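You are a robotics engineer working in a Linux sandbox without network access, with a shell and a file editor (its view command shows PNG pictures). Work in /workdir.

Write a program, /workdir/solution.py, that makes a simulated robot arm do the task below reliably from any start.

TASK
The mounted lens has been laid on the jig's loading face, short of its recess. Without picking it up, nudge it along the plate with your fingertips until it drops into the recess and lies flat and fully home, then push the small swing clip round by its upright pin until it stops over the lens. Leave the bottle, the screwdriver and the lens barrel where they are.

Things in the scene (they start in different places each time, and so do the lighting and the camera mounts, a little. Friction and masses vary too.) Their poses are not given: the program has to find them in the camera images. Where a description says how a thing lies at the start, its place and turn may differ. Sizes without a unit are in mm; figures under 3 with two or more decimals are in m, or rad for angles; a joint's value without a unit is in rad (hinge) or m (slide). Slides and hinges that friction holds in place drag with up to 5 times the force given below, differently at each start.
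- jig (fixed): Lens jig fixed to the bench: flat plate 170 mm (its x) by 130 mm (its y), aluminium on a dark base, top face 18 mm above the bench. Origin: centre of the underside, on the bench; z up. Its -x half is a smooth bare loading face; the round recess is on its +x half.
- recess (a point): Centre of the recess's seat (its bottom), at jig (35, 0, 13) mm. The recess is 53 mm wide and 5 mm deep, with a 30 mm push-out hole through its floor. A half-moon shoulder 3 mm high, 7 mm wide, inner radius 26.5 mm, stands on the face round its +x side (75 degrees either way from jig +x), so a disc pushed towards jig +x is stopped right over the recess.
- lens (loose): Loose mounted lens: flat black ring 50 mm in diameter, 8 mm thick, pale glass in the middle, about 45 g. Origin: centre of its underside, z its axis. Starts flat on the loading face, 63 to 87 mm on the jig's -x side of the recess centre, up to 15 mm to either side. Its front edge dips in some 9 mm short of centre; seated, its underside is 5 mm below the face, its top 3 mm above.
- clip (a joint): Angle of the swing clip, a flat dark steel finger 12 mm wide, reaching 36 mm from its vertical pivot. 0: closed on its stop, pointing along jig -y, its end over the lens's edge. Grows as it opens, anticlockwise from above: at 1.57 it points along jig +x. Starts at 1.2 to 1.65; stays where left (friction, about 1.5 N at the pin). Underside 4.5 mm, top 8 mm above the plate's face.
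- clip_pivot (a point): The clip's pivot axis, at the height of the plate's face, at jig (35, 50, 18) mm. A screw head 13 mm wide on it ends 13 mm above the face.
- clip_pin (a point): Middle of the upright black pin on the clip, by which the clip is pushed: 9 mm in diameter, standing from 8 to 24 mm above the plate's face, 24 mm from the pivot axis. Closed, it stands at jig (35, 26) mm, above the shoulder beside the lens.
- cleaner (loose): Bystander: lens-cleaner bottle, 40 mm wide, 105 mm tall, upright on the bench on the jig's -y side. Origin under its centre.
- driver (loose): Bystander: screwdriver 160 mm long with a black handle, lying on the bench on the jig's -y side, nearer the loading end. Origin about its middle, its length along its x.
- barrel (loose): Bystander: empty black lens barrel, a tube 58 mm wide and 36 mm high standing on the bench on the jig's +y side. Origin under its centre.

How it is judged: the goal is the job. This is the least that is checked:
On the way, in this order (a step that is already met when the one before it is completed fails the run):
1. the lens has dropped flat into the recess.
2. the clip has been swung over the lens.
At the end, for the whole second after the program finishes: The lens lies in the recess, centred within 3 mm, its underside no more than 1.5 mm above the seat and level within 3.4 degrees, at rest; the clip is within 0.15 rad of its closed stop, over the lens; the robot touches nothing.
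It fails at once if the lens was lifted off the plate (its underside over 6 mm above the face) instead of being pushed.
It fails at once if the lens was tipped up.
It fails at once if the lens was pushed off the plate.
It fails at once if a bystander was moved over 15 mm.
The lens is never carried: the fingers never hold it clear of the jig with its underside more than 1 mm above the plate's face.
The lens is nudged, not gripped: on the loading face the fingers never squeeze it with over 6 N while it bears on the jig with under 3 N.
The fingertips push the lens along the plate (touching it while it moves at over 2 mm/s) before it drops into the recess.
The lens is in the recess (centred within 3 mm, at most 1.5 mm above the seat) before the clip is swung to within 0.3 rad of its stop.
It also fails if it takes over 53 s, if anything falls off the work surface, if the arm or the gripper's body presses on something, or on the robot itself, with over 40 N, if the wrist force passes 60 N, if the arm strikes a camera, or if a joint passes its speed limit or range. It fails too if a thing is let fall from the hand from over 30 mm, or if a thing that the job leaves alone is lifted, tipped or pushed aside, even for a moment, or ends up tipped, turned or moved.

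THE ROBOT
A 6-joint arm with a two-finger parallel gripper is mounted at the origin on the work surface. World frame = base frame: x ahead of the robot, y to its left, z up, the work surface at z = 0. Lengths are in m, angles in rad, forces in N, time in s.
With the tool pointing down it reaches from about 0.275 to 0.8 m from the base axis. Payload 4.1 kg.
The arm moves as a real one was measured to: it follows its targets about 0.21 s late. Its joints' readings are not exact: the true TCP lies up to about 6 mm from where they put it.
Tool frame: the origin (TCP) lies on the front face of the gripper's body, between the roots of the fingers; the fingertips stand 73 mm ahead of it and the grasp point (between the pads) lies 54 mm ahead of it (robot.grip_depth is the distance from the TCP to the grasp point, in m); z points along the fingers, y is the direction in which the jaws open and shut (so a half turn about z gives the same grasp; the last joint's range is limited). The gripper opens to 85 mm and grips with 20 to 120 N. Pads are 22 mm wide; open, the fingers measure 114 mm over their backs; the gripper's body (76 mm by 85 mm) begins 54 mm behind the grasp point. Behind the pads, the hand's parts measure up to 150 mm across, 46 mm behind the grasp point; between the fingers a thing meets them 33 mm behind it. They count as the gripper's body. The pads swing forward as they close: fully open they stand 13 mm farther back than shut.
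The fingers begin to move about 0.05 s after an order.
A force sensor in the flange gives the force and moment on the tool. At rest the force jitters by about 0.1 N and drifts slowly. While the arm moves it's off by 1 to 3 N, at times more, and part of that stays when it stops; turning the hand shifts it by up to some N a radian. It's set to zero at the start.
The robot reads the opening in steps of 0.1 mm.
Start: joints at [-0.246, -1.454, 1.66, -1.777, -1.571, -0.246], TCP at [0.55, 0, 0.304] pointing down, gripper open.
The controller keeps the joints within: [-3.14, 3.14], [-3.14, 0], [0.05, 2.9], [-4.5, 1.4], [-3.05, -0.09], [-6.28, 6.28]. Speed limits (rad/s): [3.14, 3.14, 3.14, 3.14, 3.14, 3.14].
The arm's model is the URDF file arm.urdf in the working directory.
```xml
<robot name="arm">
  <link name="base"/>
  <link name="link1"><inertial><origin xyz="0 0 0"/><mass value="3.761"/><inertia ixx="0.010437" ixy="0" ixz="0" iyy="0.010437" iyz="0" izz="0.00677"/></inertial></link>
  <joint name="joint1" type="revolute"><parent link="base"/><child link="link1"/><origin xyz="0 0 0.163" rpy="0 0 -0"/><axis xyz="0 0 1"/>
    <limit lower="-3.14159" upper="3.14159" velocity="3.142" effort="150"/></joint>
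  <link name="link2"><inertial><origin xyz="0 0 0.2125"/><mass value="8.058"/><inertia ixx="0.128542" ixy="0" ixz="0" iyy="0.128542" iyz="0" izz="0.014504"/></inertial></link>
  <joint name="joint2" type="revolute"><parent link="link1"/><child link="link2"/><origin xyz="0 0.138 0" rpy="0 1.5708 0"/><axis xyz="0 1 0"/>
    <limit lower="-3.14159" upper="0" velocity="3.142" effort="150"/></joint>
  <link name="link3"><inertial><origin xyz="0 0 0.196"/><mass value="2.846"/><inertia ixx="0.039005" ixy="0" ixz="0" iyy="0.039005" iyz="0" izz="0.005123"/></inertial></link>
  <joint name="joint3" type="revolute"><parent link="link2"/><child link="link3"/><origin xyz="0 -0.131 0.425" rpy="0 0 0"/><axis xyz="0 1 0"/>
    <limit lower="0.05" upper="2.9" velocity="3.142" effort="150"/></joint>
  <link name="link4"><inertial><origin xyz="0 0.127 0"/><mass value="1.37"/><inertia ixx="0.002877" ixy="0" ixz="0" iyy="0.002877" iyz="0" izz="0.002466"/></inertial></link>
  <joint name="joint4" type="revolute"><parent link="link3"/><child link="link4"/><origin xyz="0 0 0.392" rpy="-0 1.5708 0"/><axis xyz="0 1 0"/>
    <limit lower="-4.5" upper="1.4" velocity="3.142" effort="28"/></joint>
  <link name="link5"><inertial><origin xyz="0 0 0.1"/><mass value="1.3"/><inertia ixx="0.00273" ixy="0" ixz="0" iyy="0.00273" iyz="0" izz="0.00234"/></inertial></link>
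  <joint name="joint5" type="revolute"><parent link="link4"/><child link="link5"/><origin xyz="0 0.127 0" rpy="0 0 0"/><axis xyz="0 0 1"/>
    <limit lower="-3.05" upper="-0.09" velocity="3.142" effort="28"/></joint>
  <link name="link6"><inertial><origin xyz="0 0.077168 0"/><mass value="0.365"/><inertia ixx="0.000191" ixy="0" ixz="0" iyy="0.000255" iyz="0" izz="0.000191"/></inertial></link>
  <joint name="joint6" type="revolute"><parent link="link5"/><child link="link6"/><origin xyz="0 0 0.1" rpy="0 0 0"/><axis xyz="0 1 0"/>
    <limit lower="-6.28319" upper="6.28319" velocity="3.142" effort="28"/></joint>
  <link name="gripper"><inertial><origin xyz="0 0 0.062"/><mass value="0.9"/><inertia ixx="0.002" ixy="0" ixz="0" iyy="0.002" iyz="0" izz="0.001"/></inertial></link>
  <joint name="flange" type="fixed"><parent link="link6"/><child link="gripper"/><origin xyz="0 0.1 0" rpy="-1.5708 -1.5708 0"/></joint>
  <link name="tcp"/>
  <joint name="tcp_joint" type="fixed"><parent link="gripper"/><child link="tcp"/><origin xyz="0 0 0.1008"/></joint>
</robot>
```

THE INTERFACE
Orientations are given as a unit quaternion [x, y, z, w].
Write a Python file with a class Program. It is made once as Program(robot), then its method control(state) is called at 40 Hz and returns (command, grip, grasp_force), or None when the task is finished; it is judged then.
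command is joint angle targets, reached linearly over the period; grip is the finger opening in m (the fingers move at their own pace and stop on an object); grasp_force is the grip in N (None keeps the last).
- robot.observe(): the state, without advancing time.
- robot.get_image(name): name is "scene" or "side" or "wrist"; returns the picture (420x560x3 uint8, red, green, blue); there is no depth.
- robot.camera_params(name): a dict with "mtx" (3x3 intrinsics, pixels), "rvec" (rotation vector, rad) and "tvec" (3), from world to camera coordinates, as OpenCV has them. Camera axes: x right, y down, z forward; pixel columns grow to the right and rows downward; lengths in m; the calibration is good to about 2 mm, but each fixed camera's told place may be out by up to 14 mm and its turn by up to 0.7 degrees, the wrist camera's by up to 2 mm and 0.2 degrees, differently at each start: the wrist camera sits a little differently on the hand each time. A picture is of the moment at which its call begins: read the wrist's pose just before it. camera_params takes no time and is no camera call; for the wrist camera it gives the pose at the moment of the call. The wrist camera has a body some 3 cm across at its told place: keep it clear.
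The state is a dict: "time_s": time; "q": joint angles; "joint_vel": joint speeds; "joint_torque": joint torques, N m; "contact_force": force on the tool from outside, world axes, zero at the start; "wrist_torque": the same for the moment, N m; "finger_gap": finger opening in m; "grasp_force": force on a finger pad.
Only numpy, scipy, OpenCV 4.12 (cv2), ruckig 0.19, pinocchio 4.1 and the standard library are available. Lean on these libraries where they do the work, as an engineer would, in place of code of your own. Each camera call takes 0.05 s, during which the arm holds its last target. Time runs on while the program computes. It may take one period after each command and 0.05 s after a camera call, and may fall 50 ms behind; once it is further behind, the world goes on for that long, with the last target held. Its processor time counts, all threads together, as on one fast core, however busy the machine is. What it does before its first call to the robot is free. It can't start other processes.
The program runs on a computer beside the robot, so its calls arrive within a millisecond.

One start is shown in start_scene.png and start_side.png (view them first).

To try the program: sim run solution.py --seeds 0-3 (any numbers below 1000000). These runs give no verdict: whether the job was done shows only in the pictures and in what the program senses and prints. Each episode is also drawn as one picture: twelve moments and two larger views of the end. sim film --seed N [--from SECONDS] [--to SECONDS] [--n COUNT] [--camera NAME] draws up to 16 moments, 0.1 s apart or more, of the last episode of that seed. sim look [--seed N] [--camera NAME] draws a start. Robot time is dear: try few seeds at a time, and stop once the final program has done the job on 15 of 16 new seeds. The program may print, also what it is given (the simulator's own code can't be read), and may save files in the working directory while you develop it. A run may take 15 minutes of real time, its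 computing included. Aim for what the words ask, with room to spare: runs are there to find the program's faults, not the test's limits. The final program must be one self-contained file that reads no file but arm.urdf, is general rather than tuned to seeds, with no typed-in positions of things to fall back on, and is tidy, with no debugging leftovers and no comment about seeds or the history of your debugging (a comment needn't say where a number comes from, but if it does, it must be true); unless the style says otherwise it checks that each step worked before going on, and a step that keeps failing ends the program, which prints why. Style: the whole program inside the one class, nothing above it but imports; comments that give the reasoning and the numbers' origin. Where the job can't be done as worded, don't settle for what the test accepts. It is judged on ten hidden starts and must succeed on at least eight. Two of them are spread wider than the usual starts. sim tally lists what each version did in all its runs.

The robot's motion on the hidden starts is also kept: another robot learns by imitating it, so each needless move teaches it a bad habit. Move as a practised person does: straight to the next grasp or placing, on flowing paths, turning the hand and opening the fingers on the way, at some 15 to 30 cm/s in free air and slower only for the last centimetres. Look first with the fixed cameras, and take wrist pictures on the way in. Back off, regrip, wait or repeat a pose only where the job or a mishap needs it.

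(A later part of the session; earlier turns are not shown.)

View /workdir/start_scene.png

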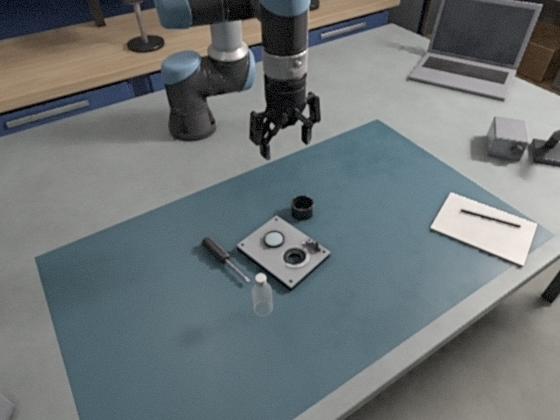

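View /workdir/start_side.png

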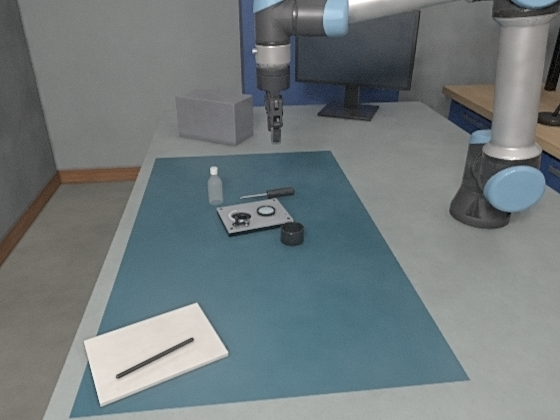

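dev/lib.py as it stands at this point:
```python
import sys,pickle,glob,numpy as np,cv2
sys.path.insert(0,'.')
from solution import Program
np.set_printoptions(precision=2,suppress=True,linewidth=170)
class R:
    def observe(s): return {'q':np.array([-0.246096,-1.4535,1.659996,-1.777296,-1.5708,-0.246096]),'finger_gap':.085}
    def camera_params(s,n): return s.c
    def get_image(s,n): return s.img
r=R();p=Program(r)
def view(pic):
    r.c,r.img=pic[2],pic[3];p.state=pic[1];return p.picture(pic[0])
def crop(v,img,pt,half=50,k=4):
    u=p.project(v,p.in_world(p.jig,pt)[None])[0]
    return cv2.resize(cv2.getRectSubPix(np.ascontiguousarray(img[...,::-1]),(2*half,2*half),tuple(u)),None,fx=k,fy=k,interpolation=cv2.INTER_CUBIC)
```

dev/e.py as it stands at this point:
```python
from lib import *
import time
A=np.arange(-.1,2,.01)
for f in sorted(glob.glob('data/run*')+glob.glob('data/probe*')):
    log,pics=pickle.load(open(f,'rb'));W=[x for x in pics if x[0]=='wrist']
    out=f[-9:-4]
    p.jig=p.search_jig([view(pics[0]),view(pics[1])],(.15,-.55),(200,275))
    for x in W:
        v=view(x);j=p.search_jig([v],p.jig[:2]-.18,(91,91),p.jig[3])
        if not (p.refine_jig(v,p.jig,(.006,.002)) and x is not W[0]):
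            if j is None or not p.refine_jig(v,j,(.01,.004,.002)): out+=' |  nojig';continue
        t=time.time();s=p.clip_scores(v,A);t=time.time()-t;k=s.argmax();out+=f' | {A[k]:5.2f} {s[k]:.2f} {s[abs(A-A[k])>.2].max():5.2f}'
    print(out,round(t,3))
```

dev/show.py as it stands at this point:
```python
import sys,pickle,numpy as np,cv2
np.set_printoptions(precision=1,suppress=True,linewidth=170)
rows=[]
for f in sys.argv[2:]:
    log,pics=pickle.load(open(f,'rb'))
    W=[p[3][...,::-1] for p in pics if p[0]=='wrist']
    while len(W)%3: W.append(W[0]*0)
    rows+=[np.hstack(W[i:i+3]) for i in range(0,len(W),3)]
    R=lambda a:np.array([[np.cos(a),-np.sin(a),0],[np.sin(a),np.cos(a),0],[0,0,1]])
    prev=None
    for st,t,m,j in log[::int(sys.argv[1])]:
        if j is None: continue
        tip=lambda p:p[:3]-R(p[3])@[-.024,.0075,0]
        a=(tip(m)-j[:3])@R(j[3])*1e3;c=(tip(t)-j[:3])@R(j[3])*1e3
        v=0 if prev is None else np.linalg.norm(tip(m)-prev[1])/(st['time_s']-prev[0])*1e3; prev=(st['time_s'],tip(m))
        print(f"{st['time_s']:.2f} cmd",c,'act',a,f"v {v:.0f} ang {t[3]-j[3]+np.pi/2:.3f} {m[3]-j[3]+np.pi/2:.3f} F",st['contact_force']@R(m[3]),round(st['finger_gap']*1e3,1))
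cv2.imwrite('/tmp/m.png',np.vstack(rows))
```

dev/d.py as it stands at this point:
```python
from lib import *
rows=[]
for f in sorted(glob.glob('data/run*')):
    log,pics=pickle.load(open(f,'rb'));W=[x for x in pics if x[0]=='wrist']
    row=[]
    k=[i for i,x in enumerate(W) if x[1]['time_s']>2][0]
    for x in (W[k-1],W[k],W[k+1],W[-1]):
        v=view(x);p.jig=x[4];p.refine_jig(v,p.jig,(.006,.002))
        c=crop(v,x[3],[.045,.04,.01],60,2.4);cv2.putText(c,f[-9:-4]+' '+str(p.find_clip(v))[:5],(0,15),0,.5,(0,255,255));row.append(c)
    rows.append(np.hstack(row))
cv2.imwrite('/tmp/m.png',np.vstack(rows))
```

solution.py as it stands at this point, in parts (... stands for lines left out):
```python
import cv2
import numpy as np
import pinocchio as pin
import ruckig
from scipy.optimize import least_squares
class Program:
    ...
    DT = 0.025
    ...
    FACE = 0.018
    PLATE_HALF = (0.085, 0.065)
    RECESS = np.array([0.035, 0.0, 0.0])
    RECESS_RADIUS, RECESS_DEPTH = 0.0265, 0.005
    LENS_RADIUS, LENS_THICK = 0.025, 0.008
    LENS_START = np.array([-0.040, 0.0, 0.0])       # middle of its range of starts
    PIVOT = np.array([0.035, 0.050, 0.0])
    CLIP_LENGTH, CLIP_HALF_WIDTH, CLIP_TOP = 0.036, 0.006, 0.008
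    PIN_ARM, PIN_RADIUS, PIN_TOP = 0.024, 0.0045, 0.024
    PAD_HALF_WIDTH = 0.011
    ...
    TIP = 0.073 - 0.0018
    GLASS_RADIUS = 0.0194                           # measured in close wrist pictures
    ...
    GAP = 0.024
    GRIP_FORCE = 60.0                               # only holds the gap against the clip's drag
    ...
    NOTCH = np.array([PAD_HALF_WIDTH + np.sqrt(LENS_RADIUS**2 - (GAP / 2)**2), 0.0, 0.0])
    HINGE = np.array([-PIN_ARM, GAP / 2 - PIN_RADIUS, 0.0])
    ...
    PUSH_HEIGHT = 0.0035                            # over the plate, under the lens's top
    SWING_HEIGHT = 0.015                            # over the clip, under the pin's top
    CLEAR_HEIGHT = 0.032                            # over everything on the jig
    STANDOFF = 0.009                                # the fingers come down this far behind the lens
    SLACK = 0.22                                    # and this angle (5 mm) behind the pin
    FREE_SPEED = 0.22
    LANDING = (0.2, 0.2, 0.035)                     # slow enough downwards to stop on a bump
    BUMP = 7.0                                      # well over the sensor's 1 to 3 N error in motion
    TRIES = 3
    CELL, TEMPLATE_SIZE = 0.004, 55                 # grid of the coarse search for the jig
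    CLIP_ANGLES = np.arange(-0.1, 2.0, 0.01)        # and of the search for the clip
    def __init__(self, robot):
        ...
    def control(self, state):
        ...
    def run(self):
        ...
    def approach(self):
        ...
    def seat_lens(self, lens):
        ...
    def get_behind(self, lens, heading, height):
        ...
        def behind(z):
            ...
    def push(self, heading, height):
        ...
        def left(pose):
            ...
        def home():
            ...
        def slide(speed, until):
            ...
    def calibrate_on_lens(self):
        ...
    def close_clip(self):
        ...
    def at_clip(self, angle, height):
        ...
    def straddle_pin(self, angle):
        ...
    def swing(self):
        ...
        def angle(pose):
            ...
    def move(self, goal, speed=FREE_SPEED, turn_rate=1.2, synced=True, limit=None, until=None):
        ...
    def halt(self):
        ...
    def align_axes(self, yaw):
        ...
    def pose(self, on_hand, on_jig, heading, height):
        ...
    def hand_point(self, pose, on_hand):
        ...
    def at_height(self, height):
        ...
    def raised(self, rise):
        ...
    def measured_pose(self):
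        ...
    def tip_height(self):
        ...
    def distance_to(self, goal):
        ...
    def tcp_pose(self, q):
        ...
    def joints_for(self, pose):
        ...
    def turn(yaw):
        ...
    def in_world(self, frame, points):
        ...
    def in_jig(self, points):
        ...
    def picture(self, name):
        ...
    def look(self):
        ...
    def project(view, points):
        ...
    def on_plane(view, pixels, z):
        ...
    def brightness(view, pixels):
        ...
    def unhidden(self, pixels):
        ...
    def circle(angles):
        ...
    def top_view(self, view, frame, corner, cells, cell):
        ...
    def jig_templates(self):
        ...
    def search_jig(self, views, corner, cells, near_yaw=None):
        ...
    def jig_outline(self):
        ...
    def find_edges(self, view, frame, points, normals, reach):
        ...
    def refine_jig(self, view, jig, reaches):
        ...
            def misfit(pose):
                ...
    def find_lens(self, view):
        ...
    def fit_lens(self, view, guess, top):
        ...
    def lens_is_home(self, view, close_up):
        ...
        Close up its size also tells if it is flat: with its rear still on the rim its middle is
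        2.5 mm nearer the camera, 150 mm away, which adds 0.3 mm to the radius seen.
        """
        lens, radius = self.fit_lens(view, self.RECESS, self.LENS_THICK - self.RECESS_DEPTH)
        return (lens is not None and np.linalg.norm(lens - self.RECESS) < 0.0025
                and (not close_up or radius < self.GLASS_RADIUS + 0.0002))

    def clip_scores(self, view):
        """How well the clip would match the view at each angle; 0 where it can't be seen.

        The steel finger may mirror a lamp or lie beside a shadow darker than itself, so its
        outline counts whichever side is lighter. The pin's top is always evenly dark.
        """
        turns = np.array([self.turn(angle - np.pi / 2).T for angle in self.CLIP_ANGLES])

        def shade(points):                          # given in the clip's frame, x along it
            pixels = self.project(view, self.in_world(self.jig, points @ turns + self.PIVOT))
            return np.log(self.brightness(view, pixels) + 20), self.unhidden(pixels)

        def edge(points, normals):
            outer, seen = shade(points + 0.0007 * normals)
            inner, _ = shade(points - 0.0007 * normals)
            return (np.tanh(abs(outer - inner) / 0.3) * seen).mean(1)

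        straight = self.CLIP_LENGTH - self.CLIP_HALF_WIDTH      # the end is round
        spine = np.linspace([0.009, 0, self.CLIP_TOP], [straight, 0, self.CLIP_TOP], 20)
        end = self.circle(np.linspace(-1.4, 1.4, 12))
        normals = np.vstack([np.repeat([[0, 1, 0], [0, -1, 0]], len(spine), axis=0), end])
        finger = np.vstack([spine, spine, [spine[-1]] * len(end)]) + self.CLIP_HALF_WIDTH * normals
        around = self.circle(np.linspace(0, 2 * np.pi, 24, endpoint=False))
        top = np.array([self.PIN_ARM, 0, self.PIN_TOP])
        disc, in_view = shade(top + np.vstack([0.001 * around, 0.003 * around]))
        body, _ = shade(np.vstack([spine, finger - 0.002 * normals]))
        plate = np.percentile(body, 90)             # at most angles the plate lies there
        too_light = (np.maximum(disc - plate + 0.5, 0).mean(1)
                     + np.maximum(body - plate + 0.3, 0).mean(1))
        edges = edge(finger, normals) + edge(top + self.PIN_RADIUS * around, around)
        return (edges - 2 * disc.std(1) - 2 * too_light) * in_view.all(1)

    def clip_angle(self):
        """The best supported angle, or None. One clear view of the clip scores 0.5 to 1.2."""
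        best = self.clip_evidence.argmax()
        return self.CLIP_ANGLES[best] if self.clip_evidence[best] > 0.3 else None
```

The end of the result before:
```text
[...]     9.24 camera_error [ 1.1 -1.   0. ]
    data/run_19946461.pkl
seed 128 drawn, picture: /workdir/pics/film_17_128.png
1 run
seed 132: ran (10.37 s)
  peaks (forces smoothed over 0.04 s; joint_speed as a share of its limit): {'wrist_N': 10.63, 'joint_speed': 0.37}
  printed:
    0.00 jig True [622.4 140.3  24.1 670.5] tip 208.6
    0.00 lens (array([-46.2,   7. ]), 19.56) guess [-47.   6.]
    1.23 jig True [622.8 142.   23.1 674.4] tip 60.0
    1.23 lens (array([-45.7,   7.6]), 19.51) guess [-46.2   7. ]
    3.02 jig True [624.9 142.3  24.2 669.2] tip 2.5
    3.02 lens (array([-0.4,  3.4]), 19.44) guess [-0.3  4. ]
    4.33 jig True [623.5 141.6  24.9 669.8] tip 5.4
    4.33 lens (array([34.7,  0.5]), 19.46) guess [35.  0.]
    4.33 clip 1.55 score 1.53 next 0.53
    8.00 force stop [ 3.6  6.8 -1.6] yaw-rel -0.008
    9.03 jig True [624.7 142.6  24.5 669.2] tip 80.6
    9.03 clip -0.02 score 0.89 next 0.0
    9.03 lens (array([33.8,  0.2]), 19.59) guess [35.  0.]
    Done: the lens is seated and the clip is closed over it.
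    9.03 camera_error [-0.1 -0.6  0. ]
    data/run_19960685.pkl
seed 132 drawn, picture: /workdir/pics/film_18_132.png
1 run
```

```bash
cd /workdir; cat > dev/d.py <<'E'
from lib import *
rows=[]
for f in sys.argv[1:]:
    log,pics=pickle.load(open(f,'rb'));W=[x for x in pics if x[0]=='wrist']
    row=[]
    k=[i for i,x in enumerate(W) if x[1]['time_s']>2][0]
    for x in (W[k-1],W[k],W[k+1],W[min(k+2,len(W)-1)],W[-1]):
        v=view(x);p.jig=x[4];p.refine_jig(v,p.jig,(.006,.002));s=p.clip_scores(v)
        c=crop(v,x[3],[.05,.04,.01],55,3);cv2.putText(c,f'{f[-9:-4]} {p.CLIP_ANGLES[s.argmax()]:.2f} {s.max():.2f}',(0,15),0,.5,(0,255,255));row.append(c)
    rows.append(np.hstack(row))
cv2.imwrite('/tmp/m.png',np.vstack(rows))
E
python dev/d.py data/run_19901133.pkl data/run_19932350.pkl data/run_19946461.pkl data/run_19960685.pkl
```

View /tmp/m.png

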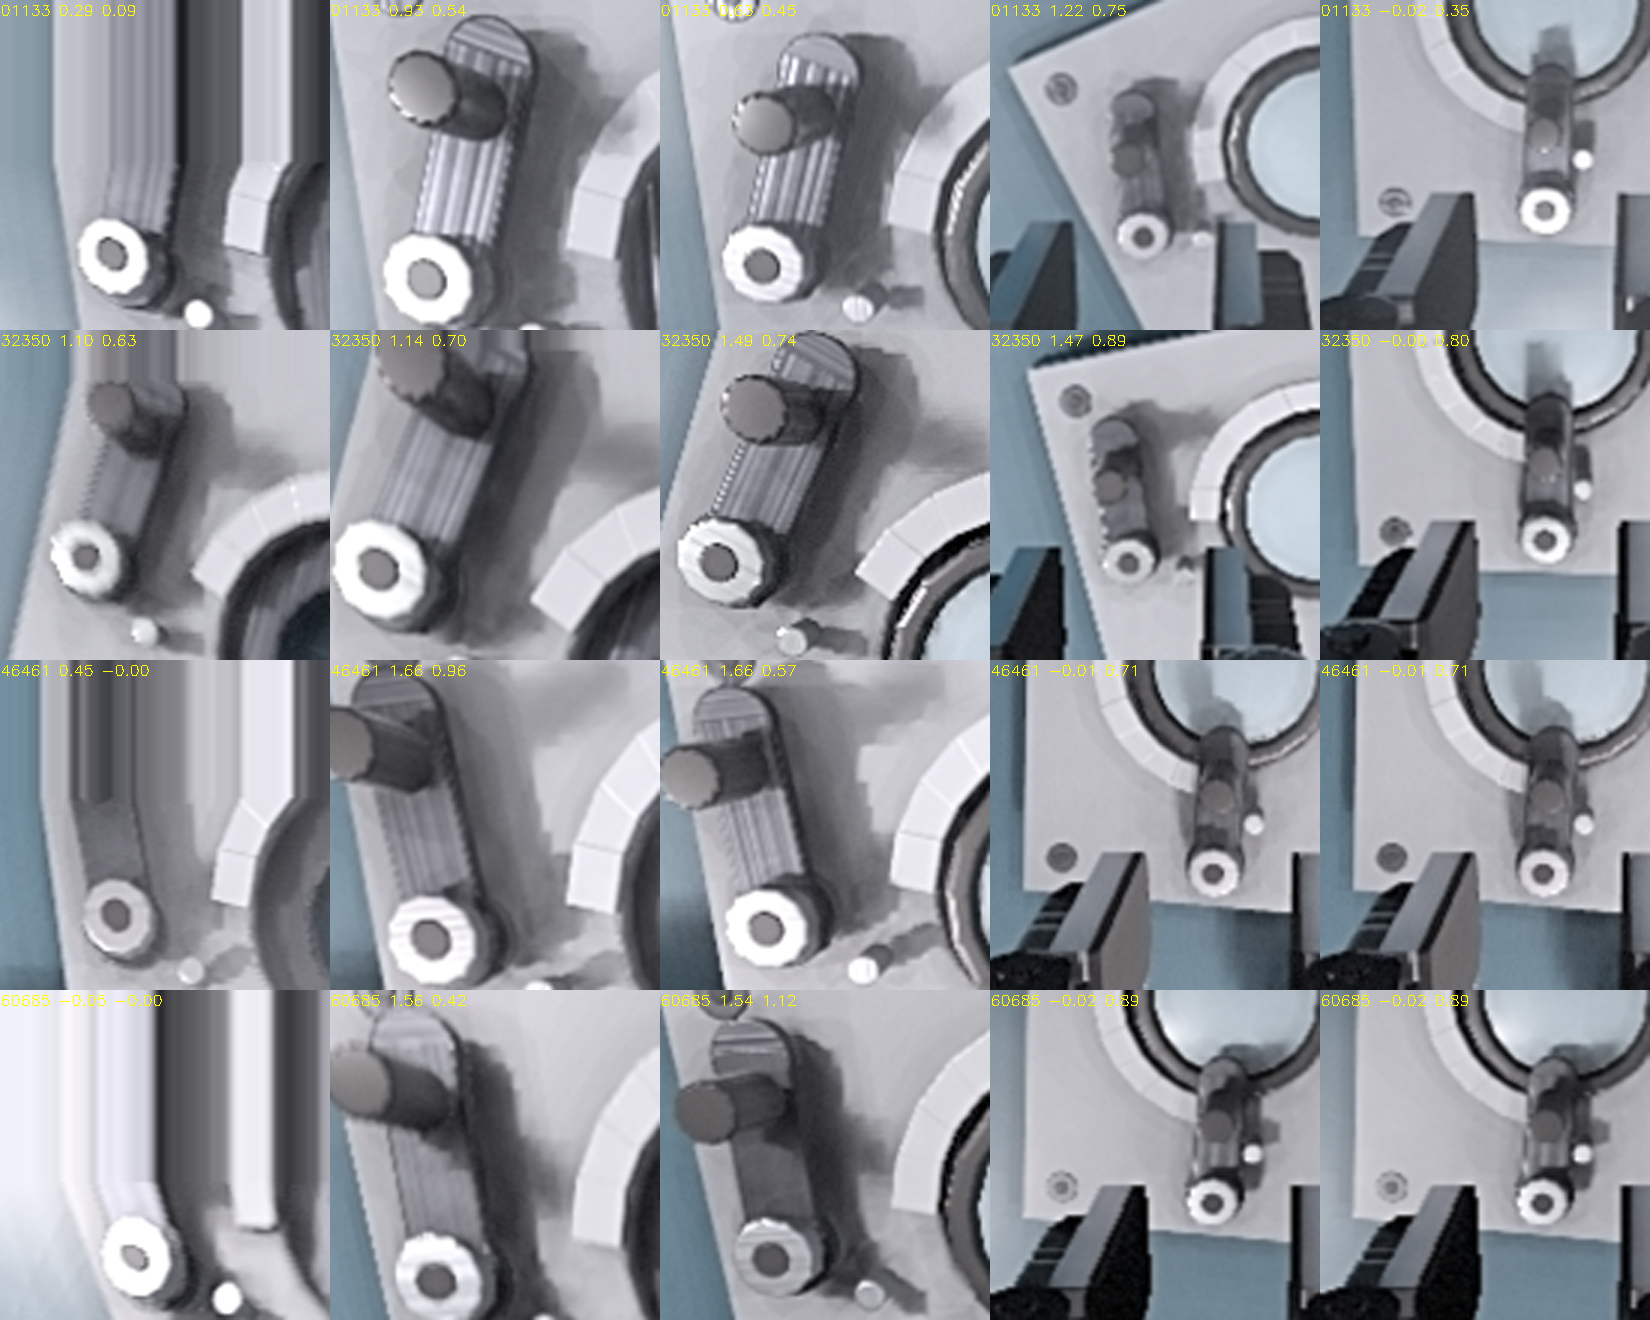

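```bash
cd /workdir; cat > dev/ed5.py <<'E'
s=open('solution.py').read()
a=s.index("    def clip_scores"); b=s.index("    def clip_angle")
s=s[:a]+'''    def clip_scores(self, view):
        """How well the clip's outline follows the view's edges at each angle, from -1 to 1.

        Only the direction of the edges counts: the clip and its pin can mirror a lamp and look
        lighter than the plate, and their shadows can be darker than they are.
        """
        slopes = np.dstack([cv2.Sobel(view[1], cv2.CV_32F, *order, scale=1 / 8)
                            for order in ((1, 0), (0, 1))])
        turns = np.array([self.turn(angle - np.pi / 2 + self.jig[3]).T
                          for angle in self.CLIP_ANGLES])
        pivot = self.in_world(self.jig, self.PIVOT)
        up = np.array([0, 0, 1.0])

        def match(points, tangents):                # indexed by angle, then by point
            pixels = self.project(view, points)
            along = self.project(view, points + 0.001 * tangents) - pixels
            along /= np.linalg.norm(along, axis=-1, keepdims=True)
            across = along[..., ::-1] * [1, -1]
            best = -1.0
            for shift in (-0.7, 0.0, 0.7):          # pixels
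                slope = self.brightness((None, slopes), pixels + shift * across)
                a, b = (slope * across).sum(-1)**2, (slope * along).sum(-1)**2
                best = np.maximum(best, (a - 2 * b) / (a + 2 * b + 5.0**2))     # 5 levels per pixel
            return (best * self.unhidden(pixels)).mean(1)

        def level_outline(centres, normals, radius):    # in the clip's frame, x along it
            return match((centres + radius * normals) @ turns + pivot, np.cross(up, normals) @ turns)

        straight = self.CLIP_LENGTH - self.CLIP_HALF_WIDTH      # beyond that the end is round
        spine = np.linspace([0.009, 0, self.CLIP_TOP], [straight, 0, self.CLIP_TOP], 16)
        pin_top = np.array([self.PIN_ARM, 0, self.PIN_TOP])
        parts = [
            level_outline(np.vstack([spine, spine]), np.repeat([[0, 1, 0], [0, -1, 0]], 16, axis=0),
                          self.CLIP_HALF_WIDTH),
            level_outline(spine[-1], self.circle(np.linspace(-1.5, 1.5, 16)), self.CLIP_HALF_WIDTH),
            level_outline(pin_top, self.circle(np.linspace(0, 2 * np.pi, 24, endpoint=False)),
                          self.PIN_RADIUS)]
        return np.mean(parts, axis=0)

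'''+s[b:]
open('solution.py','w').write(s)
E
python dev/ed5.py; cat > dev/e.py <<'E'
from lib import *
import time
A=p.CLIP_ANGLES
fm=lambda s:f' | {A[s.argmax()]:5.2f} {s.max():.2f} {s[abs(A-A[s.argmax()])>.15].max():5.2f}'
for f in sorted(glob.glob('data/run*')):
    log,pics=pickle.load(open(f,'rb'));W=[x for x in pics if x[0]=='wrist']
    out=f[-9:-4];k=[i for i,x in enumerate(W) if x[1]['time_s']>2.2][0];tot=0
    for i,x in enumerate(W):
        if i<k-1: continue
        v=view(x);p.jig=x[4];p.refine_jig(v,p.jig,(.006,.002))
        t=time.time();s=p.clip_scores(v);t=time.time()-t;out+=fm(s);tot=tot+s
        if i==k+1: out+=' SUM'+fm(tot)
    print(out,round(t,3))
D=pickle.load(open(sorted(glob.glob('data/cap*'))[0],'rb'));out=''
if len(sys.argv)>1:
  for i,f in enumerate(sorted(glob.glob('looks/w*'))):
    v=view(('wrist',D['st'],D['wrist'][0],cv2.imread(f)[...,::-1]))
    p.refine_jig(v,p.search_jig([v],(.25,-.4),(170,200)),(.01,.004,.002));out+=' '+f[-7:-4]+fm(p.clip_scores(v))+'\n'*(i%5==4)
  print(out)
E
python dev/e.py 1
```

```text
70127 |  1.53 0.44  0.14 |  1.53 0.49  0.13 |  1.51 0.63  0.15 SUM |  1.52 1.53  0.33 | -0.00 0.50  0.10 0.005
88301 |  1.49 0.43  0.16 |  1.46 0.62  0.17 |  1.50 0.61  0.22 SUM |  1.47 1.60  0.42 | -0.04 0.39  0.15 0.004
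89162 |  1.44 0.10  0.05 |  1.46 0.66  0.13 |  1.46 0.65  0.13 SUM |  1.46 1.41  0.20 | -0.04 0.53  0.11 0.005
91137 |  1.27 0.27  0.12 |  1.29 0.75  0.14 |  1.30 0.68  0.18 SUM |  1.30 1.68  0.35 |  0.76 0.50  0.19 | -0.02 0.44  0.13 0.005
99022 |  1.55 0.16  0.10 |  1.64 0.41  0.16 |  1.60 0.53  0.21 SUM |  1.60 1.06  0.42 | -0.04 0.52  0.11 0.004
03370 |  1.33 0.52  0.12 |  1.34 0.55  0.13 |  1.33 0.56  0.19 SUM |  1.33 1.62  0.39 | -0.04 0.35  0.08 0.005
86696 |  1.51 0.53  0.15 |  1.52 0.53  0.13 |  1.52 0.65  0.16 SUM |  1.52 1.70  0.34 | -0.02 0.42  0.13 0.005
01133 |  1.30 0.10  0.08 |  1.24 0.61  0.22 |  1.24 0.58  0.19 SUM |  1.24 1.27  0.40 |  1.22 0.56  0.13 | -0.03 0.37  0.07 0.005
16948 |  1.44 0.16  0.08 |  1.42 0.63  0.17 |  1.44 0.69  0.22 SUM |  1.43 1.41  0.42 | -0.02 0.34  0.13 0.005
32350 |  1.50 0.34  0.21 |  1.49 0.32  0.18 |  1.49 0.65  0.20 SUM |  1.49 1.30  0.45 |  1.47 0.61  0.22 | -0.00 0.39  0.14 0.005
46461 |  1.61 0.15  0.10 |  1.64 0.52  0.22 |  1.64 0.60  0.25 SUM |  1.64 1.27  0.41 | -0.01 0.40  0.10 0.005
60685 |  1.49 0.06  0.05 |  1.54 0.34  0.13 |  1.55 0.56  0.17 SUM |  1.54 0.92  0.19 | -0.01 0.48  0.12 0.005
 100 |  1.63 0.46  0.25 101 |  1.37 0.55  0.38 102 |  1.62 0.66  0.35 103 |  1.32 0.55  0.17 104 |  1.44 0.55  0.18
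 105 |  1.27 0.45  0.41 106 |  1.23 0.64  0.17 107 |  1.29 0.54  0.31 108 |  1.26 0.58  0.35 109 |  1.48 0.51  0.36
 110 |  1.53 0.41  0.32 111 |  1.55 0.44  0.29 112 |  1.23 0.67  0.27 113 |  1.54 0.42  0.15 114 |  1.50 0.51  0.28
 115 |  1.28 0.43  0.25 116 |  1.51 0.56  0.22 117 |  1.58 0.59  0.35 118 |  1.72 0.43  0.18 119 |  1.46 0.44  0.16
 120 |  1.25 0.55  0.25 121 |  1.50 0.60  0.28 122 |  1.44 0.54  0.27 123 |  1.26 0.58  0.25 124 |  1.64 0.35  0.33
 125 |  1.29 0.61  0.27 126 |  1.34 0.49  0.32 127 |  1.20 0.49  0.37 128 |  1.66 0.41  0.25 129 |  1.33 0.57  0.30
 130 |  1.18 0.64  0.19 131 |  1.30 0.56  0.20 132 |  1.58 0.53  0.32 133 |  1.53 0.40  0.34 134 |  1.29 0.62  0.25
 135 |  1.39 0.59  0.26 136 |  1.59 0.48  0.21 137 |  1.56 0.70  0.20 138 |  1.38 0.60  0.24 139 |  1.19 0.76  0.19
```

```bash
cd /workdir; python dev/show.py 3 data/run_19916948.pkl
```

View /tmp/m.png

```text
0.00 cmd [ 102.6 -152.6  208.7] act [ 102.7 -152.7  208.8] v 0 ang 1.789 1.789 F [0. 0. 0.] 85.4
0.23 cmd [ 100.5 -150.8  207. ] act [ 102.7 -152.7  208.8] v 0 ang 1.786 1.789 F [ 0.   0.4 -0.3] 83.0
0.30 cmd [  95.3 -146.2  202.9] act [ 102.5 -152.5  208.6] v 5 ang 1.780 1.789 F [ 0.4 -0.5  0. ] 73.2
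0.38 cmd [  86.9 -139.   196.3] act [ 101.1 -151.3  207.5] v 28 ang 1.769 1.787 F [ 0.3 -0.   0.4] 62.7
0.45 cmd [  75.6 -129.   187.3] act [  97.9 -148.4  204.9] v 68 ang 1.755 1.782 F [ 0.9 -1.1  0.9] 51.6
0.53 cmd [  61.2 -116.6  175.9] act [  92.1 -143.3  200.3] v 120 ang 1.737 1.775 F [ 1.5 -0.7  2. ] 40.0
0.60 cmd [  46.2 -103.5  164. ] act [  83.7 -135.7  193.5] v 177 ang 1.719 1.764 F [ 1.4 -0.6  0.3] 28.3
0.68 cmd [ 31.1 -90.4 152.1] act [  72.6 -125.7  184.6] v 231 ang 1.700 1.750 F [ 0.5 -0.8  0.6] 24.1
0.75 cmd [ 16.  -77.2 140.2] act [  59.8 -114.2  174.2] v 268 ang 1.681 1.734 F [ 0.2 -0.8  0.5] 24.1
0.82 cmd [  0.9 -64.1 128.3] act [  45.9 -101.8  163.1] v 289 ang 1.662 1.717 F [ 0.  -0.5 -0.3] 24.1
0.90 cmd [-14.2 -51.  116.3] act [ 31.4 -89.  151.6] v 300 ang 1.644 1.699 F [-1.5 -0.8  0.3] 24.1
0.97 cmd [-29.3 -37.9 104.4] act [ 16.6 -76.  139.8] v 305 ang 1.625 1.681 F [-1.   0.2  0.3] 24.1
1.05 cmd [-43.9 -25.2  92.9] act [  1.7 -63.  128. ] v 308 ang 1.607 1.662 F [ 0.3 -0.6 -0.4] 24.1
1.18 cmd [-55.  -18.3  84. ] act [-22.4 -45.4 108.7] v 305 ang 1.593 1.631 F [-0.3 -0.2 -1.6] 24.1
1.25 cmd [-62.9  -9.4  78.2] act [-34.3 -35.4  99.5] v 241 ang 1.587 1.617 F [ 0.1 -1.   0.1] 24.1
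1.32 cmd [-68.   -3.3  74.2] act [-44.4 -26.5  91.8] v 208 ang 1.580 1.606 F [-0.2 -2.1  0.5] 24.1
1.40 cmd [-72.1  -0.5  70.7] act [-53.2 -18.   85.1] v 185 ang 1.573 1.596 F [-0.2 -1.4 -0.2] 24.1
1.52 cmd [-74.   -1.4  68.3] act [-64.6  -8.5  76.7] v 139 ang 1.573 1.585 F [ 0.4 -0.7  0.5] 24.1
1.60 cmd [-75.1  -2.   62.9] act [-68.6  -5.1  73.6] v 82 ang 1.579 1.579 F [-0.  -0.8 -0.1] 24.1
1.68 cmd [-76.1  -2.5  54.2] act [-71.2  -3.3  70.6] v 58 ang 1.586 1.577 F [ 0.1 -0.9  0.5] 24.1
1.75 cmd [-77.2  -3.1  42. ] act [-73.   -2.6  66.3] v 63 ang 1.592 1.579 F [ 0.3 -1.8  1.4] 24.1
1.82 cmd [-78.6  -3.7  30.3] act [-74.7  -2.5  60.6] v 89 ang 1.599 1.582 F [ 0.  -0.8  1.1] 24.1
1.95 cmd [-81.1  -5.4  20.9] act [-76.7  -2.9  45.8] v 119 ang 1.612 1.590 F [-0.2 -1.5 -0.4] 24.1
2.02 cmd [-81.6  -5.4  14.8] act [-77.7  -3.5  37.6] v 110 ang 1.617 1.596 F [ 0.5 -1.   0.2] 24.1
2.10 cmd [-81.6  -5.4  11.9] act [-79.1  -4.2  29.4] v 112 ang 1.617 1.603 F [-0.1 -0.5  0.4] 24.1
2.17 cmd [-81.6  -5.4   9.3] act [-80.3  -4.8  22.4] v 95 ang 1.617 1.610 F [ 0.5 -0.9 -0.5] 24.1
2.25 cmd [-81.6  -5.4   6.7] act [-80.9  -5.1  17.2] v 70 ang 1.617 1.613 F [ 0.6 -0.9 -0.2] 24.1
2.33 cmd [-81.6  -5.4   4.1] act [-81.3  -5.3  13.2] v 53 ang 1.617 1.615 F [ 0.4 -1.1  0.2] 24.1
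2.40 cmd [-81.6  -5.4   3.5] act [-81.4  -5.4   9.9] v 44 ang 1.617 1.616 F [ 0.1 -1.1  0.7] 24.1
2.48 cmd [-81.6  -5.4   3.5] act [-81.5  -5.4   7.2] v 36 ang 1.617 1.617 F [ 0.2 -1.   0.2] 24.1
2.55 cmd [-80.4  -5.4   3.5] act [-81.6  -5.4   5.5] v 24 ang 1.617 1.617 F [ 0.4 -1.  -0.2] 24.1
2.62 cmd [-76.3  -5.2   3.5] act [-81.5  -5.4   4.5] v 13 ang 1.617 1.617 F [-0.2 -1.  -0.2] 24.1
2.70 cmd [-71.8  -5.    3.5] act [-80.6  -5.4   4. ] v 14 ang 1.617 1.617 F [-0.  -0.9  0.4] 24.1
2.77 cmd [-67.3  -4.8   3.5] act [-78.3  -5.3   3.7] v 31 ang 1.617 1.617 F [-0.5 -1.3 -0.1] 24.1
2.85 cmd [-62.8  -4.6   3.5] act [-75.   -5.1   3.6] v 44 ang 1.617 1.617 F [-0.4 -0.9  0.2] 24.1
2.92 cmd [-58.3  -4.3   3.5] act [-71.1  -4.9   3.6] v 52 ang 1.617 1.617 F [-0.9 -0.8  0.3] 24.1
3.00 cmd [-53.8  -4.1   3.5] act [-67.   -4.7   3.6] v 56 ang 1.617 1.617 F [ 0.3 -0.6  0.1] 24.1
3.08 cmd [-49.3  -3.9   3.5] act [-62.6  -4.5   3.5] v 58 ang 1.617 1.617 F [ 0.5 -1.4  0.6] 24.1
3.15 cmd [-44.8  -3.7   3.5] act [-58.2  -4.3   3.5] v 59 ang 1.617 1.617 F [-0.1 -1.3 -0. ] 24.1
3.23 cmd [-40.3  -3.5   3.5] act [-53.7  -4.1   3.5] v 60 ang 1.617 1.617 F [-0.3 -0.8  0.7] 24.1
3.30 cmd [-35.8  -3.3   3.5] act [-49.3  -3.9   3.5] v 60 ang 1.617 1.617 F [-0.1 -0.8  0.1] 24.1
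3.38 cmd [-31.3  -3.1   3.5] act [-44.8  -3.7   3.5] v 60 ang 1.617 1.617 F [-0.1 -0.9  0.2] 24.1
3.45 cmd [-26.8  -2.9   3.5] act [-40.3  -3.5   3.5] v 60 ang 1.617 1.617 F [ 0.2 -0.7  0. ] 24.1
3.52 cmd [-22.3  -2.7   3.5] act [-35.8  -3.3   3.5] v 60 ang 1.617 1.617 F [-0.3 -1.  -0.2] 24.1
3.60 cmd [-20.7  -2.6   2.8] act [-34.2  -3.1   2.7] v 60 ang 1.617 1.617 F [-0.3 -0.7  0.1] 24.1
3.73 cmd [-16.2  -2.4   3.5] act [-27.2  -2.8   2.7] v 56 ang 1.617 1.617 F [-0.6 -0.9 -0.1] 24.1
3.80 cmd [-11.7  -2.2   3.5] act [-23.7  -2.7   2.9] v 47 ang 1.617 1.617 F [-0.6 -1.1 -0.5] 24.1
3.88 cmd [-7.3 -2.   3.5] act [-19.9  -2.5   3.1] v 51 ang 1.617 1.617 F [-0.7 -0.8 -0. ] 24.1
3.95 cmd [-5.1 -1.9  3.5] act [-15.8  -2.3   3.3] v 55 ang 1.617 1.617 F [ 0.3 -1.2 -0.4] 24.1
4.03 cmd [-3.6 -1.8  3.5] act [-11.7  -2.1   3.4] v 54 ang 1.617 1.617 F [ 0.5 -0.9  0.4] 24.1
4.10 cmd [-2.1 -1.7  3.5] act [-8.5 -2.   3.5] v 43 ang 1.617 1.617 F [ 0.1 -1.1  0.4] 24.1
4.17 cmd [-0.6 -1.7  3.5] act [-6.1 -1.9  3.5] v 32 ang 1.617 1.617 F [ 0.6 -1.   0.2] 24.1
4.25 cmd [ 0.9 -1.6  3.5] act [-4.1 -1.8  3.5] v 26 ang 1.617 1.617 F [-0.1 -1.4  0.1] 24.1
4.33 cmd [ 2.4 -1.5  3.5] act [-2.4 -1.7  3.5] v 23 ang 1.617 1.617 F [-0.  -1.8 -0.1] 24.1
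4.40 cmd [ 3.3 -1.5  3.5] act [-0.7 -1.7  3.5] v 22 ang 1.617 1.617 F [-0.2 -1.8  0. ] 24.1
4.47 cmd [ 3.3 -1.5  3.5] act [ 0.8 -1.6  3.5] v 20 ang 1.617 1.617 F [-0.  -1.2  0.1] 24.1
4.55 cmd [ 3.3 -1.5  3.5] act [ 1.9 -1.5  3.5] v 15 ang 1.617 1.617 F [-0.1 -1.   0.3] 24.1
4.62 cmd [ 3.3 -1.5  3.5] act [ 2.6 -1.5  3.5] v 9 ang 1.617 1.617 F [ 0.2 -0.7  0.3] 24.1
4.70 cmd [ 2.  -1.5  4.8] act [ 2.9 -1.5  3.5] v 5 ang 1.617 1.617 F [ 0.2 -1.1  0.4] 24.1
4.78 cmd [ 0.3 -1.6  9.4] act [ 3.  -1.5  3.6] v 1 ang 1.617 1.617 F [ 0.2 -1.3  0.7] 24.1
4.85 cmd [ 0.3 -1.6 17.4] act [ 2.3 -1.5  4.5] v 15 ang 1.617 1.617 F [ 0.3 -1.  -0.4] 24.1
4.97 cmd [ 1.7 -0.8 25.2] act [ 2.  -1.4  9.9] v 48 ang 1.621 1.619 F [ 0.4 -1.6  0. ] 24.1
5.05 cmd [ 5.1  3.2 30.3] act [ 1.7 -1.3 14.7] v 64 ang 1.637 1.619 F [ 0.4 -0.8 -0.5] 24.1
5.12 cmd [11.7 10.7 32. ] act [ 2.  -0.7 19.9] v 69 ang 1.649 1.622 F [-1.1 -1.1 -0.5] 24.1
5.20 cmd [21.4 21.4 32. ] act [ 4.1  1.8 24.7] v 77 ang 1.650 1.630 F [-0.5 -2.   0.1] 24.1
5.28 cmd [34.1 32.3 32. ] act [ 8.4  6.7 28.1] v 98 ang 1.650 1.638 F [-0.3 -1.4 -0.1] 24.1
5.35 cmd [45.3 39.7 32. ] act [15.5 14.1 30.2] v 140 ang 1.650 1.643 F [-1.  -0.6  0.4] 24.1
5.42 cmd [53.3 43.6 32. ] act [25.  22.8 31.3] v 171 ang 1.650 1.647 F [-0.3 -1.4 -0.3] 24.1
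5.50 cmd [58.1 44.4 32. ] act [34.9 30.7 31.8] v 170 ang 1.650 1.648 F [ 1.  -1.1  0.6] 24.1
5.58 cmd [59.5 44.4 32. ] act [43.8 36.7 32. ] v 142 ang 1.650 1.649 F [0.5 0.1 0.6] 24.1
5.65 cmd [59.5 44.4 30.7] act [50.5 40.3 32. ] v 102 ang 1.650 1.650 F [-0.  -0.6  0.4] 24.1
5.72 cmd [59.5 44.4 28.1] act [54.8 42.3 31.9] v 63 ang 1.650 1.650 F [ 0.4 -0.4  0.2] 24.1
5.80 cmd [59.5 44.4 25.5] act [57.1 43.4 31.2] v 36 ang 1.650 1.650 F [ 0.2 -0.8 -0.2] 24.1
5.88 cmd [59.5 44.4 22.9] act [58.3 43.9 29.6] v 27 ang 1.650 1.650 F [ 0.7 -0.9  0. ] 24.1
5.95 cmd [59.5 44.4 20.2] act [58.9 44.2 27.5] v 29 ang 1.650 1.650 F [ 0.3 -0.6 -0.1] 24.1
6.03 cmd [59.5 44.4 17.6] act [59.2 44.3 25.2] v 31 ang 1.650 1.650 F [ 0.2 -1.   0.3] 24.1
6.10 cmd [59.5 44.4 15.3] act [59.4 44.4 22.7] v 33 ang 1.650 1.650 F [ 0.4 -0.3 -0.2] 24.1
6.17 cmd [59.5 44.4 15. ] act [59.5 44.4 20.2] v 34 ang 1.650 1.650 F [ 0.5 -0.7  0.5] 24.1
6.25 cmd [59.5 44.4 15. ] act [59.5 44.4 17.9] v 30 ang 1.648 1.650 F [ 0.2 -0.8 -0.1] 24.1
6.33 cmd [59.4 44.  15. ] act [59.5 44.4 16.5] v 19 ang 1.632 1.650 F [ 0.1 -0.5  0. ] 24.1
6.40 cmd [59.2 43.2 15. ] act [59.5 44.3 15.8] v 10 ang 1.599 1.647 F [-0.1 -0.9  0.1] 24.1
6.47 cmd [58.8 42.  15. ] act [59.4 44.1 15.4] v 6 ang 1.548 1.637 F [ 0.8 -0.8  0.3] 24.1
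6.55 cmd [58.2 40.4 15. ] act [59.3 43.6 15.2] v 8 ang 1.482 1.615 F [ 0.4 -0.9 -0.3] 24.1
6.62 cmd [57.4 38.5 15. ] act [59.  42.7 15.1] v 12 ang 1.398 1.579 F [ 1.  -0.6  0. ] 24.1
6.70 cmd [56.2 36.5 15. ] act [58.6 41.5 15. ] v 17 ang 1.308 1.527 F [ 1.3 -0.7  0.6] 24.1
6.78 cmd [54.9 34.7 15. ] act [57.9 40.  15. ] v 23 ang 1.218 1.461 F [ 0.1 -1.2  0.3] 24.1
6.85 cmd [53.5 32.9 15. ] act [57.  38.4 15. ] v 24 ang 1.128 1.384 F [-0.3  3.4 -0.4] 24.1
6.92 cmd [51.9 31.3 15. ] act [56.  36.8 15.1] v 26 ang 1.038 1.301 F [ 0.9  1.8 -1.1] 24.1
7.00 cmd [50.1 29.9 15. ] act [54.8 35.  15.1] v 28 ang 0.948 1.215 F [ 2.1  1.4 -2.1] 24.1
7.08 cmd [48.3 28.6 15. ] act [53.4 33.3 15.1] v 29 ang 0.858 1.126 F [ 1.6  1.8 -2.1] 24.1
7.15 cmd [46.3 27.5 15. ] act [51.8 31.8 15.1] v 30 ang 0.768 1.037 F [ 2.5  1.7 -2.3] 24.1
7.22 cmd [44.2 26.6 15. ] act [50.1 30.3 15.1] v 30 ang 0.678 0.947 F [ 3.3  0.8 -2.2] 24.1
7.30 cmd [42.1 25.9 15. ] act [48.3 29.  15.1] v 30 ang 0.588 0.858 F [ 3.4  0.9 -2.5] 24.1
7.38 cmd [39.9 25.3 15. ] act [46.4 27.9 15.1] v 30 ang 0.498 0.768 F [ 3.6  0.  -2.9] 24.1
7.45 cmd [37.6 25.  15. ] act [44.3 27.  15.1] v 30 ang 0.408 0.678 F [ 4.3  0.3 -4. ] 24.1
7.53 cmd [35.4 24.9 15. ] act [42.2 26.2 15.1] v 30 ang 0.320 0.588 F [ 3.1  0.5 -2. ] 24.1
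7.60 cmd [33.6 24.9 15. ] act [40.  25.7 15.1] v 30 ang 0.246 0.498 F [ 3.5 -0.6 -2.6] 24.1
7.67 cmd [32.2 25.  15. ] act [37.9 25.4 15.1] v 29 ang 0.189 0.411 F [ 3.1 -0.8 -2.7] 24.1
7.75 cmd [31.2 25.2 15. ] act [35.9 25.2 15.1] v 27 ang 0.150 0.331 F [ 2.8 -1.1 -2.6] 24.1
7.83 cmd [30.6 25.2 15. ] act [34.2 25.2 15.1] v 23 ang 0.126 0.263 F [ 3.3 -0.8 -3. ] 24.1
7.90 cmd [30.  25.4 15. ] act [32.8 25.3 15.1] v 18 ang 0.104 0.209 F [ 3.2 -1.1 -2.2] 24.1
7.97 cmd [29.5 25.5 15. ] act [31.8 25.4 15.1] v 14 ang 0.081 0.168 F [ 2.9 -0.9 -2.6] 24.1
8.05 cmd [28.9 25.6 15. ] act [31.  25.5 15.1] v 11 ang 0.059 0.136 F [ 3.5 -1.  -2. ] 24.1
8.12 cmd [28.4 25.7 15. ] act [30.3 25.6 15.1] v 9 ang 0.036 0.109 F [ 2.5 -1.5 -2.4] 24.1
8.20 cmd [27.8 25.9 15. ] act [29.7 25.7 15.1] v 8 ang 0.014 0.084 F [ 2.1 -0.7 -2.6] 24.1
8.28 cmd [27.3 26.1 15. ] act [29.1 25.8 15.1] v 8 ang -0.009 0.060 F [ 2.1 -0.9 -2.9] 24.1
8.35 cmd [26.8 26.2 15. ] act [28.6 26.  15.1] v 8 ang -0.031 0.037 F [ 2.7 -0.8 -2.7] 24.1
8.43 cmd [26.2 26.4 15. ] act [28.  26.1 15.1] v 7 ang -0.054 0.014 F [ 2.9 -1.3 -2.4] 24.1
8.50 cmd [27.6 26.2 15.1] act [27.6 26.3 15.2] v 6 ang -0.008 -0.008 F [ 1.5  2.2 -4.3] 24.1
8.57 cmd [27.6 26.  15. ] act [27.4 26.5 15.3] v 4 ang 0.003 -0.028 F [ 0.3  4.9 -6. ] 24.1
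8.65 cmd [28.2 25.8 15. ] act [27.5 26.4 15.2] v 2 ang 0.030 -0.024 F [ 1.   3.7 -5.7] 24.1
8.72 cmd [29.2 25.5 15.5] act [27.7 26.3 15.2] v 3 ang 0.068 -0.010 F [ 2.1  1.7 -4.1] 24.1
8.80 cmd [29.8 25.4 19. ] act [28.  26.1 15.1] v 5 ang 0.093 0.012 F [ 3.9 -2.5 -1.9] 24.1
8.88 cmd [30.  25.4 25.8] act [28.4 25.8 15.5] v 9 ang 0.102 0.039 F [ 6.1 -4.4 -0.5] 24.1
8.95 cmd [30.  25.4 36.1] act [29.  25.6 17.6] v 29 ang 0.102 0.064 F [ 5.3 -4.4 -0.3] 24.1
9.03 cmd [30.  25.4 49.7] act [29.4 25.4 22.1] v 60 ang 0.102 0.081 F [ 4.8 -5.  -1. ] 24.1
9.10 cmd [30.  25.4 63.4] act [29.7 25.4 29.4] v 98 ang 0.102 0.091 F [ 5.7 -4.9 -0.6] 24.1
9.18 cmd [30.  25.4 73.8] act [30.  25.4 39.6] v 136 ang 0.102 0.096 F [ 6.4 -4.6  0.3] 24.1
9.25 cmd [30.  25.4 80.8] act [30.2 25.5 51.1] v 154 ang 0.102 0.099 F [ 5.6 -5.4 -0.2] 24.1
9.32 cmd [30.  25.4 84.4] act [30.3 25.5 62. ] v 146 ang 0.102 0.100 F [ 5.9 -4.8  0.8] 24.1
9.40 cmd [30.  25.4 85. ] act [30.3 25.5 71. ] v 120 ang 0.102 0.101 F [ 6.  -5.1  0.2] 24.1
9.47 cmd [30.  25.4 85. ] act [30.3 25.5 77.4] v 85 ang 0.102 0.101 F [ 5.8 -5.   0.7] 24.1
```

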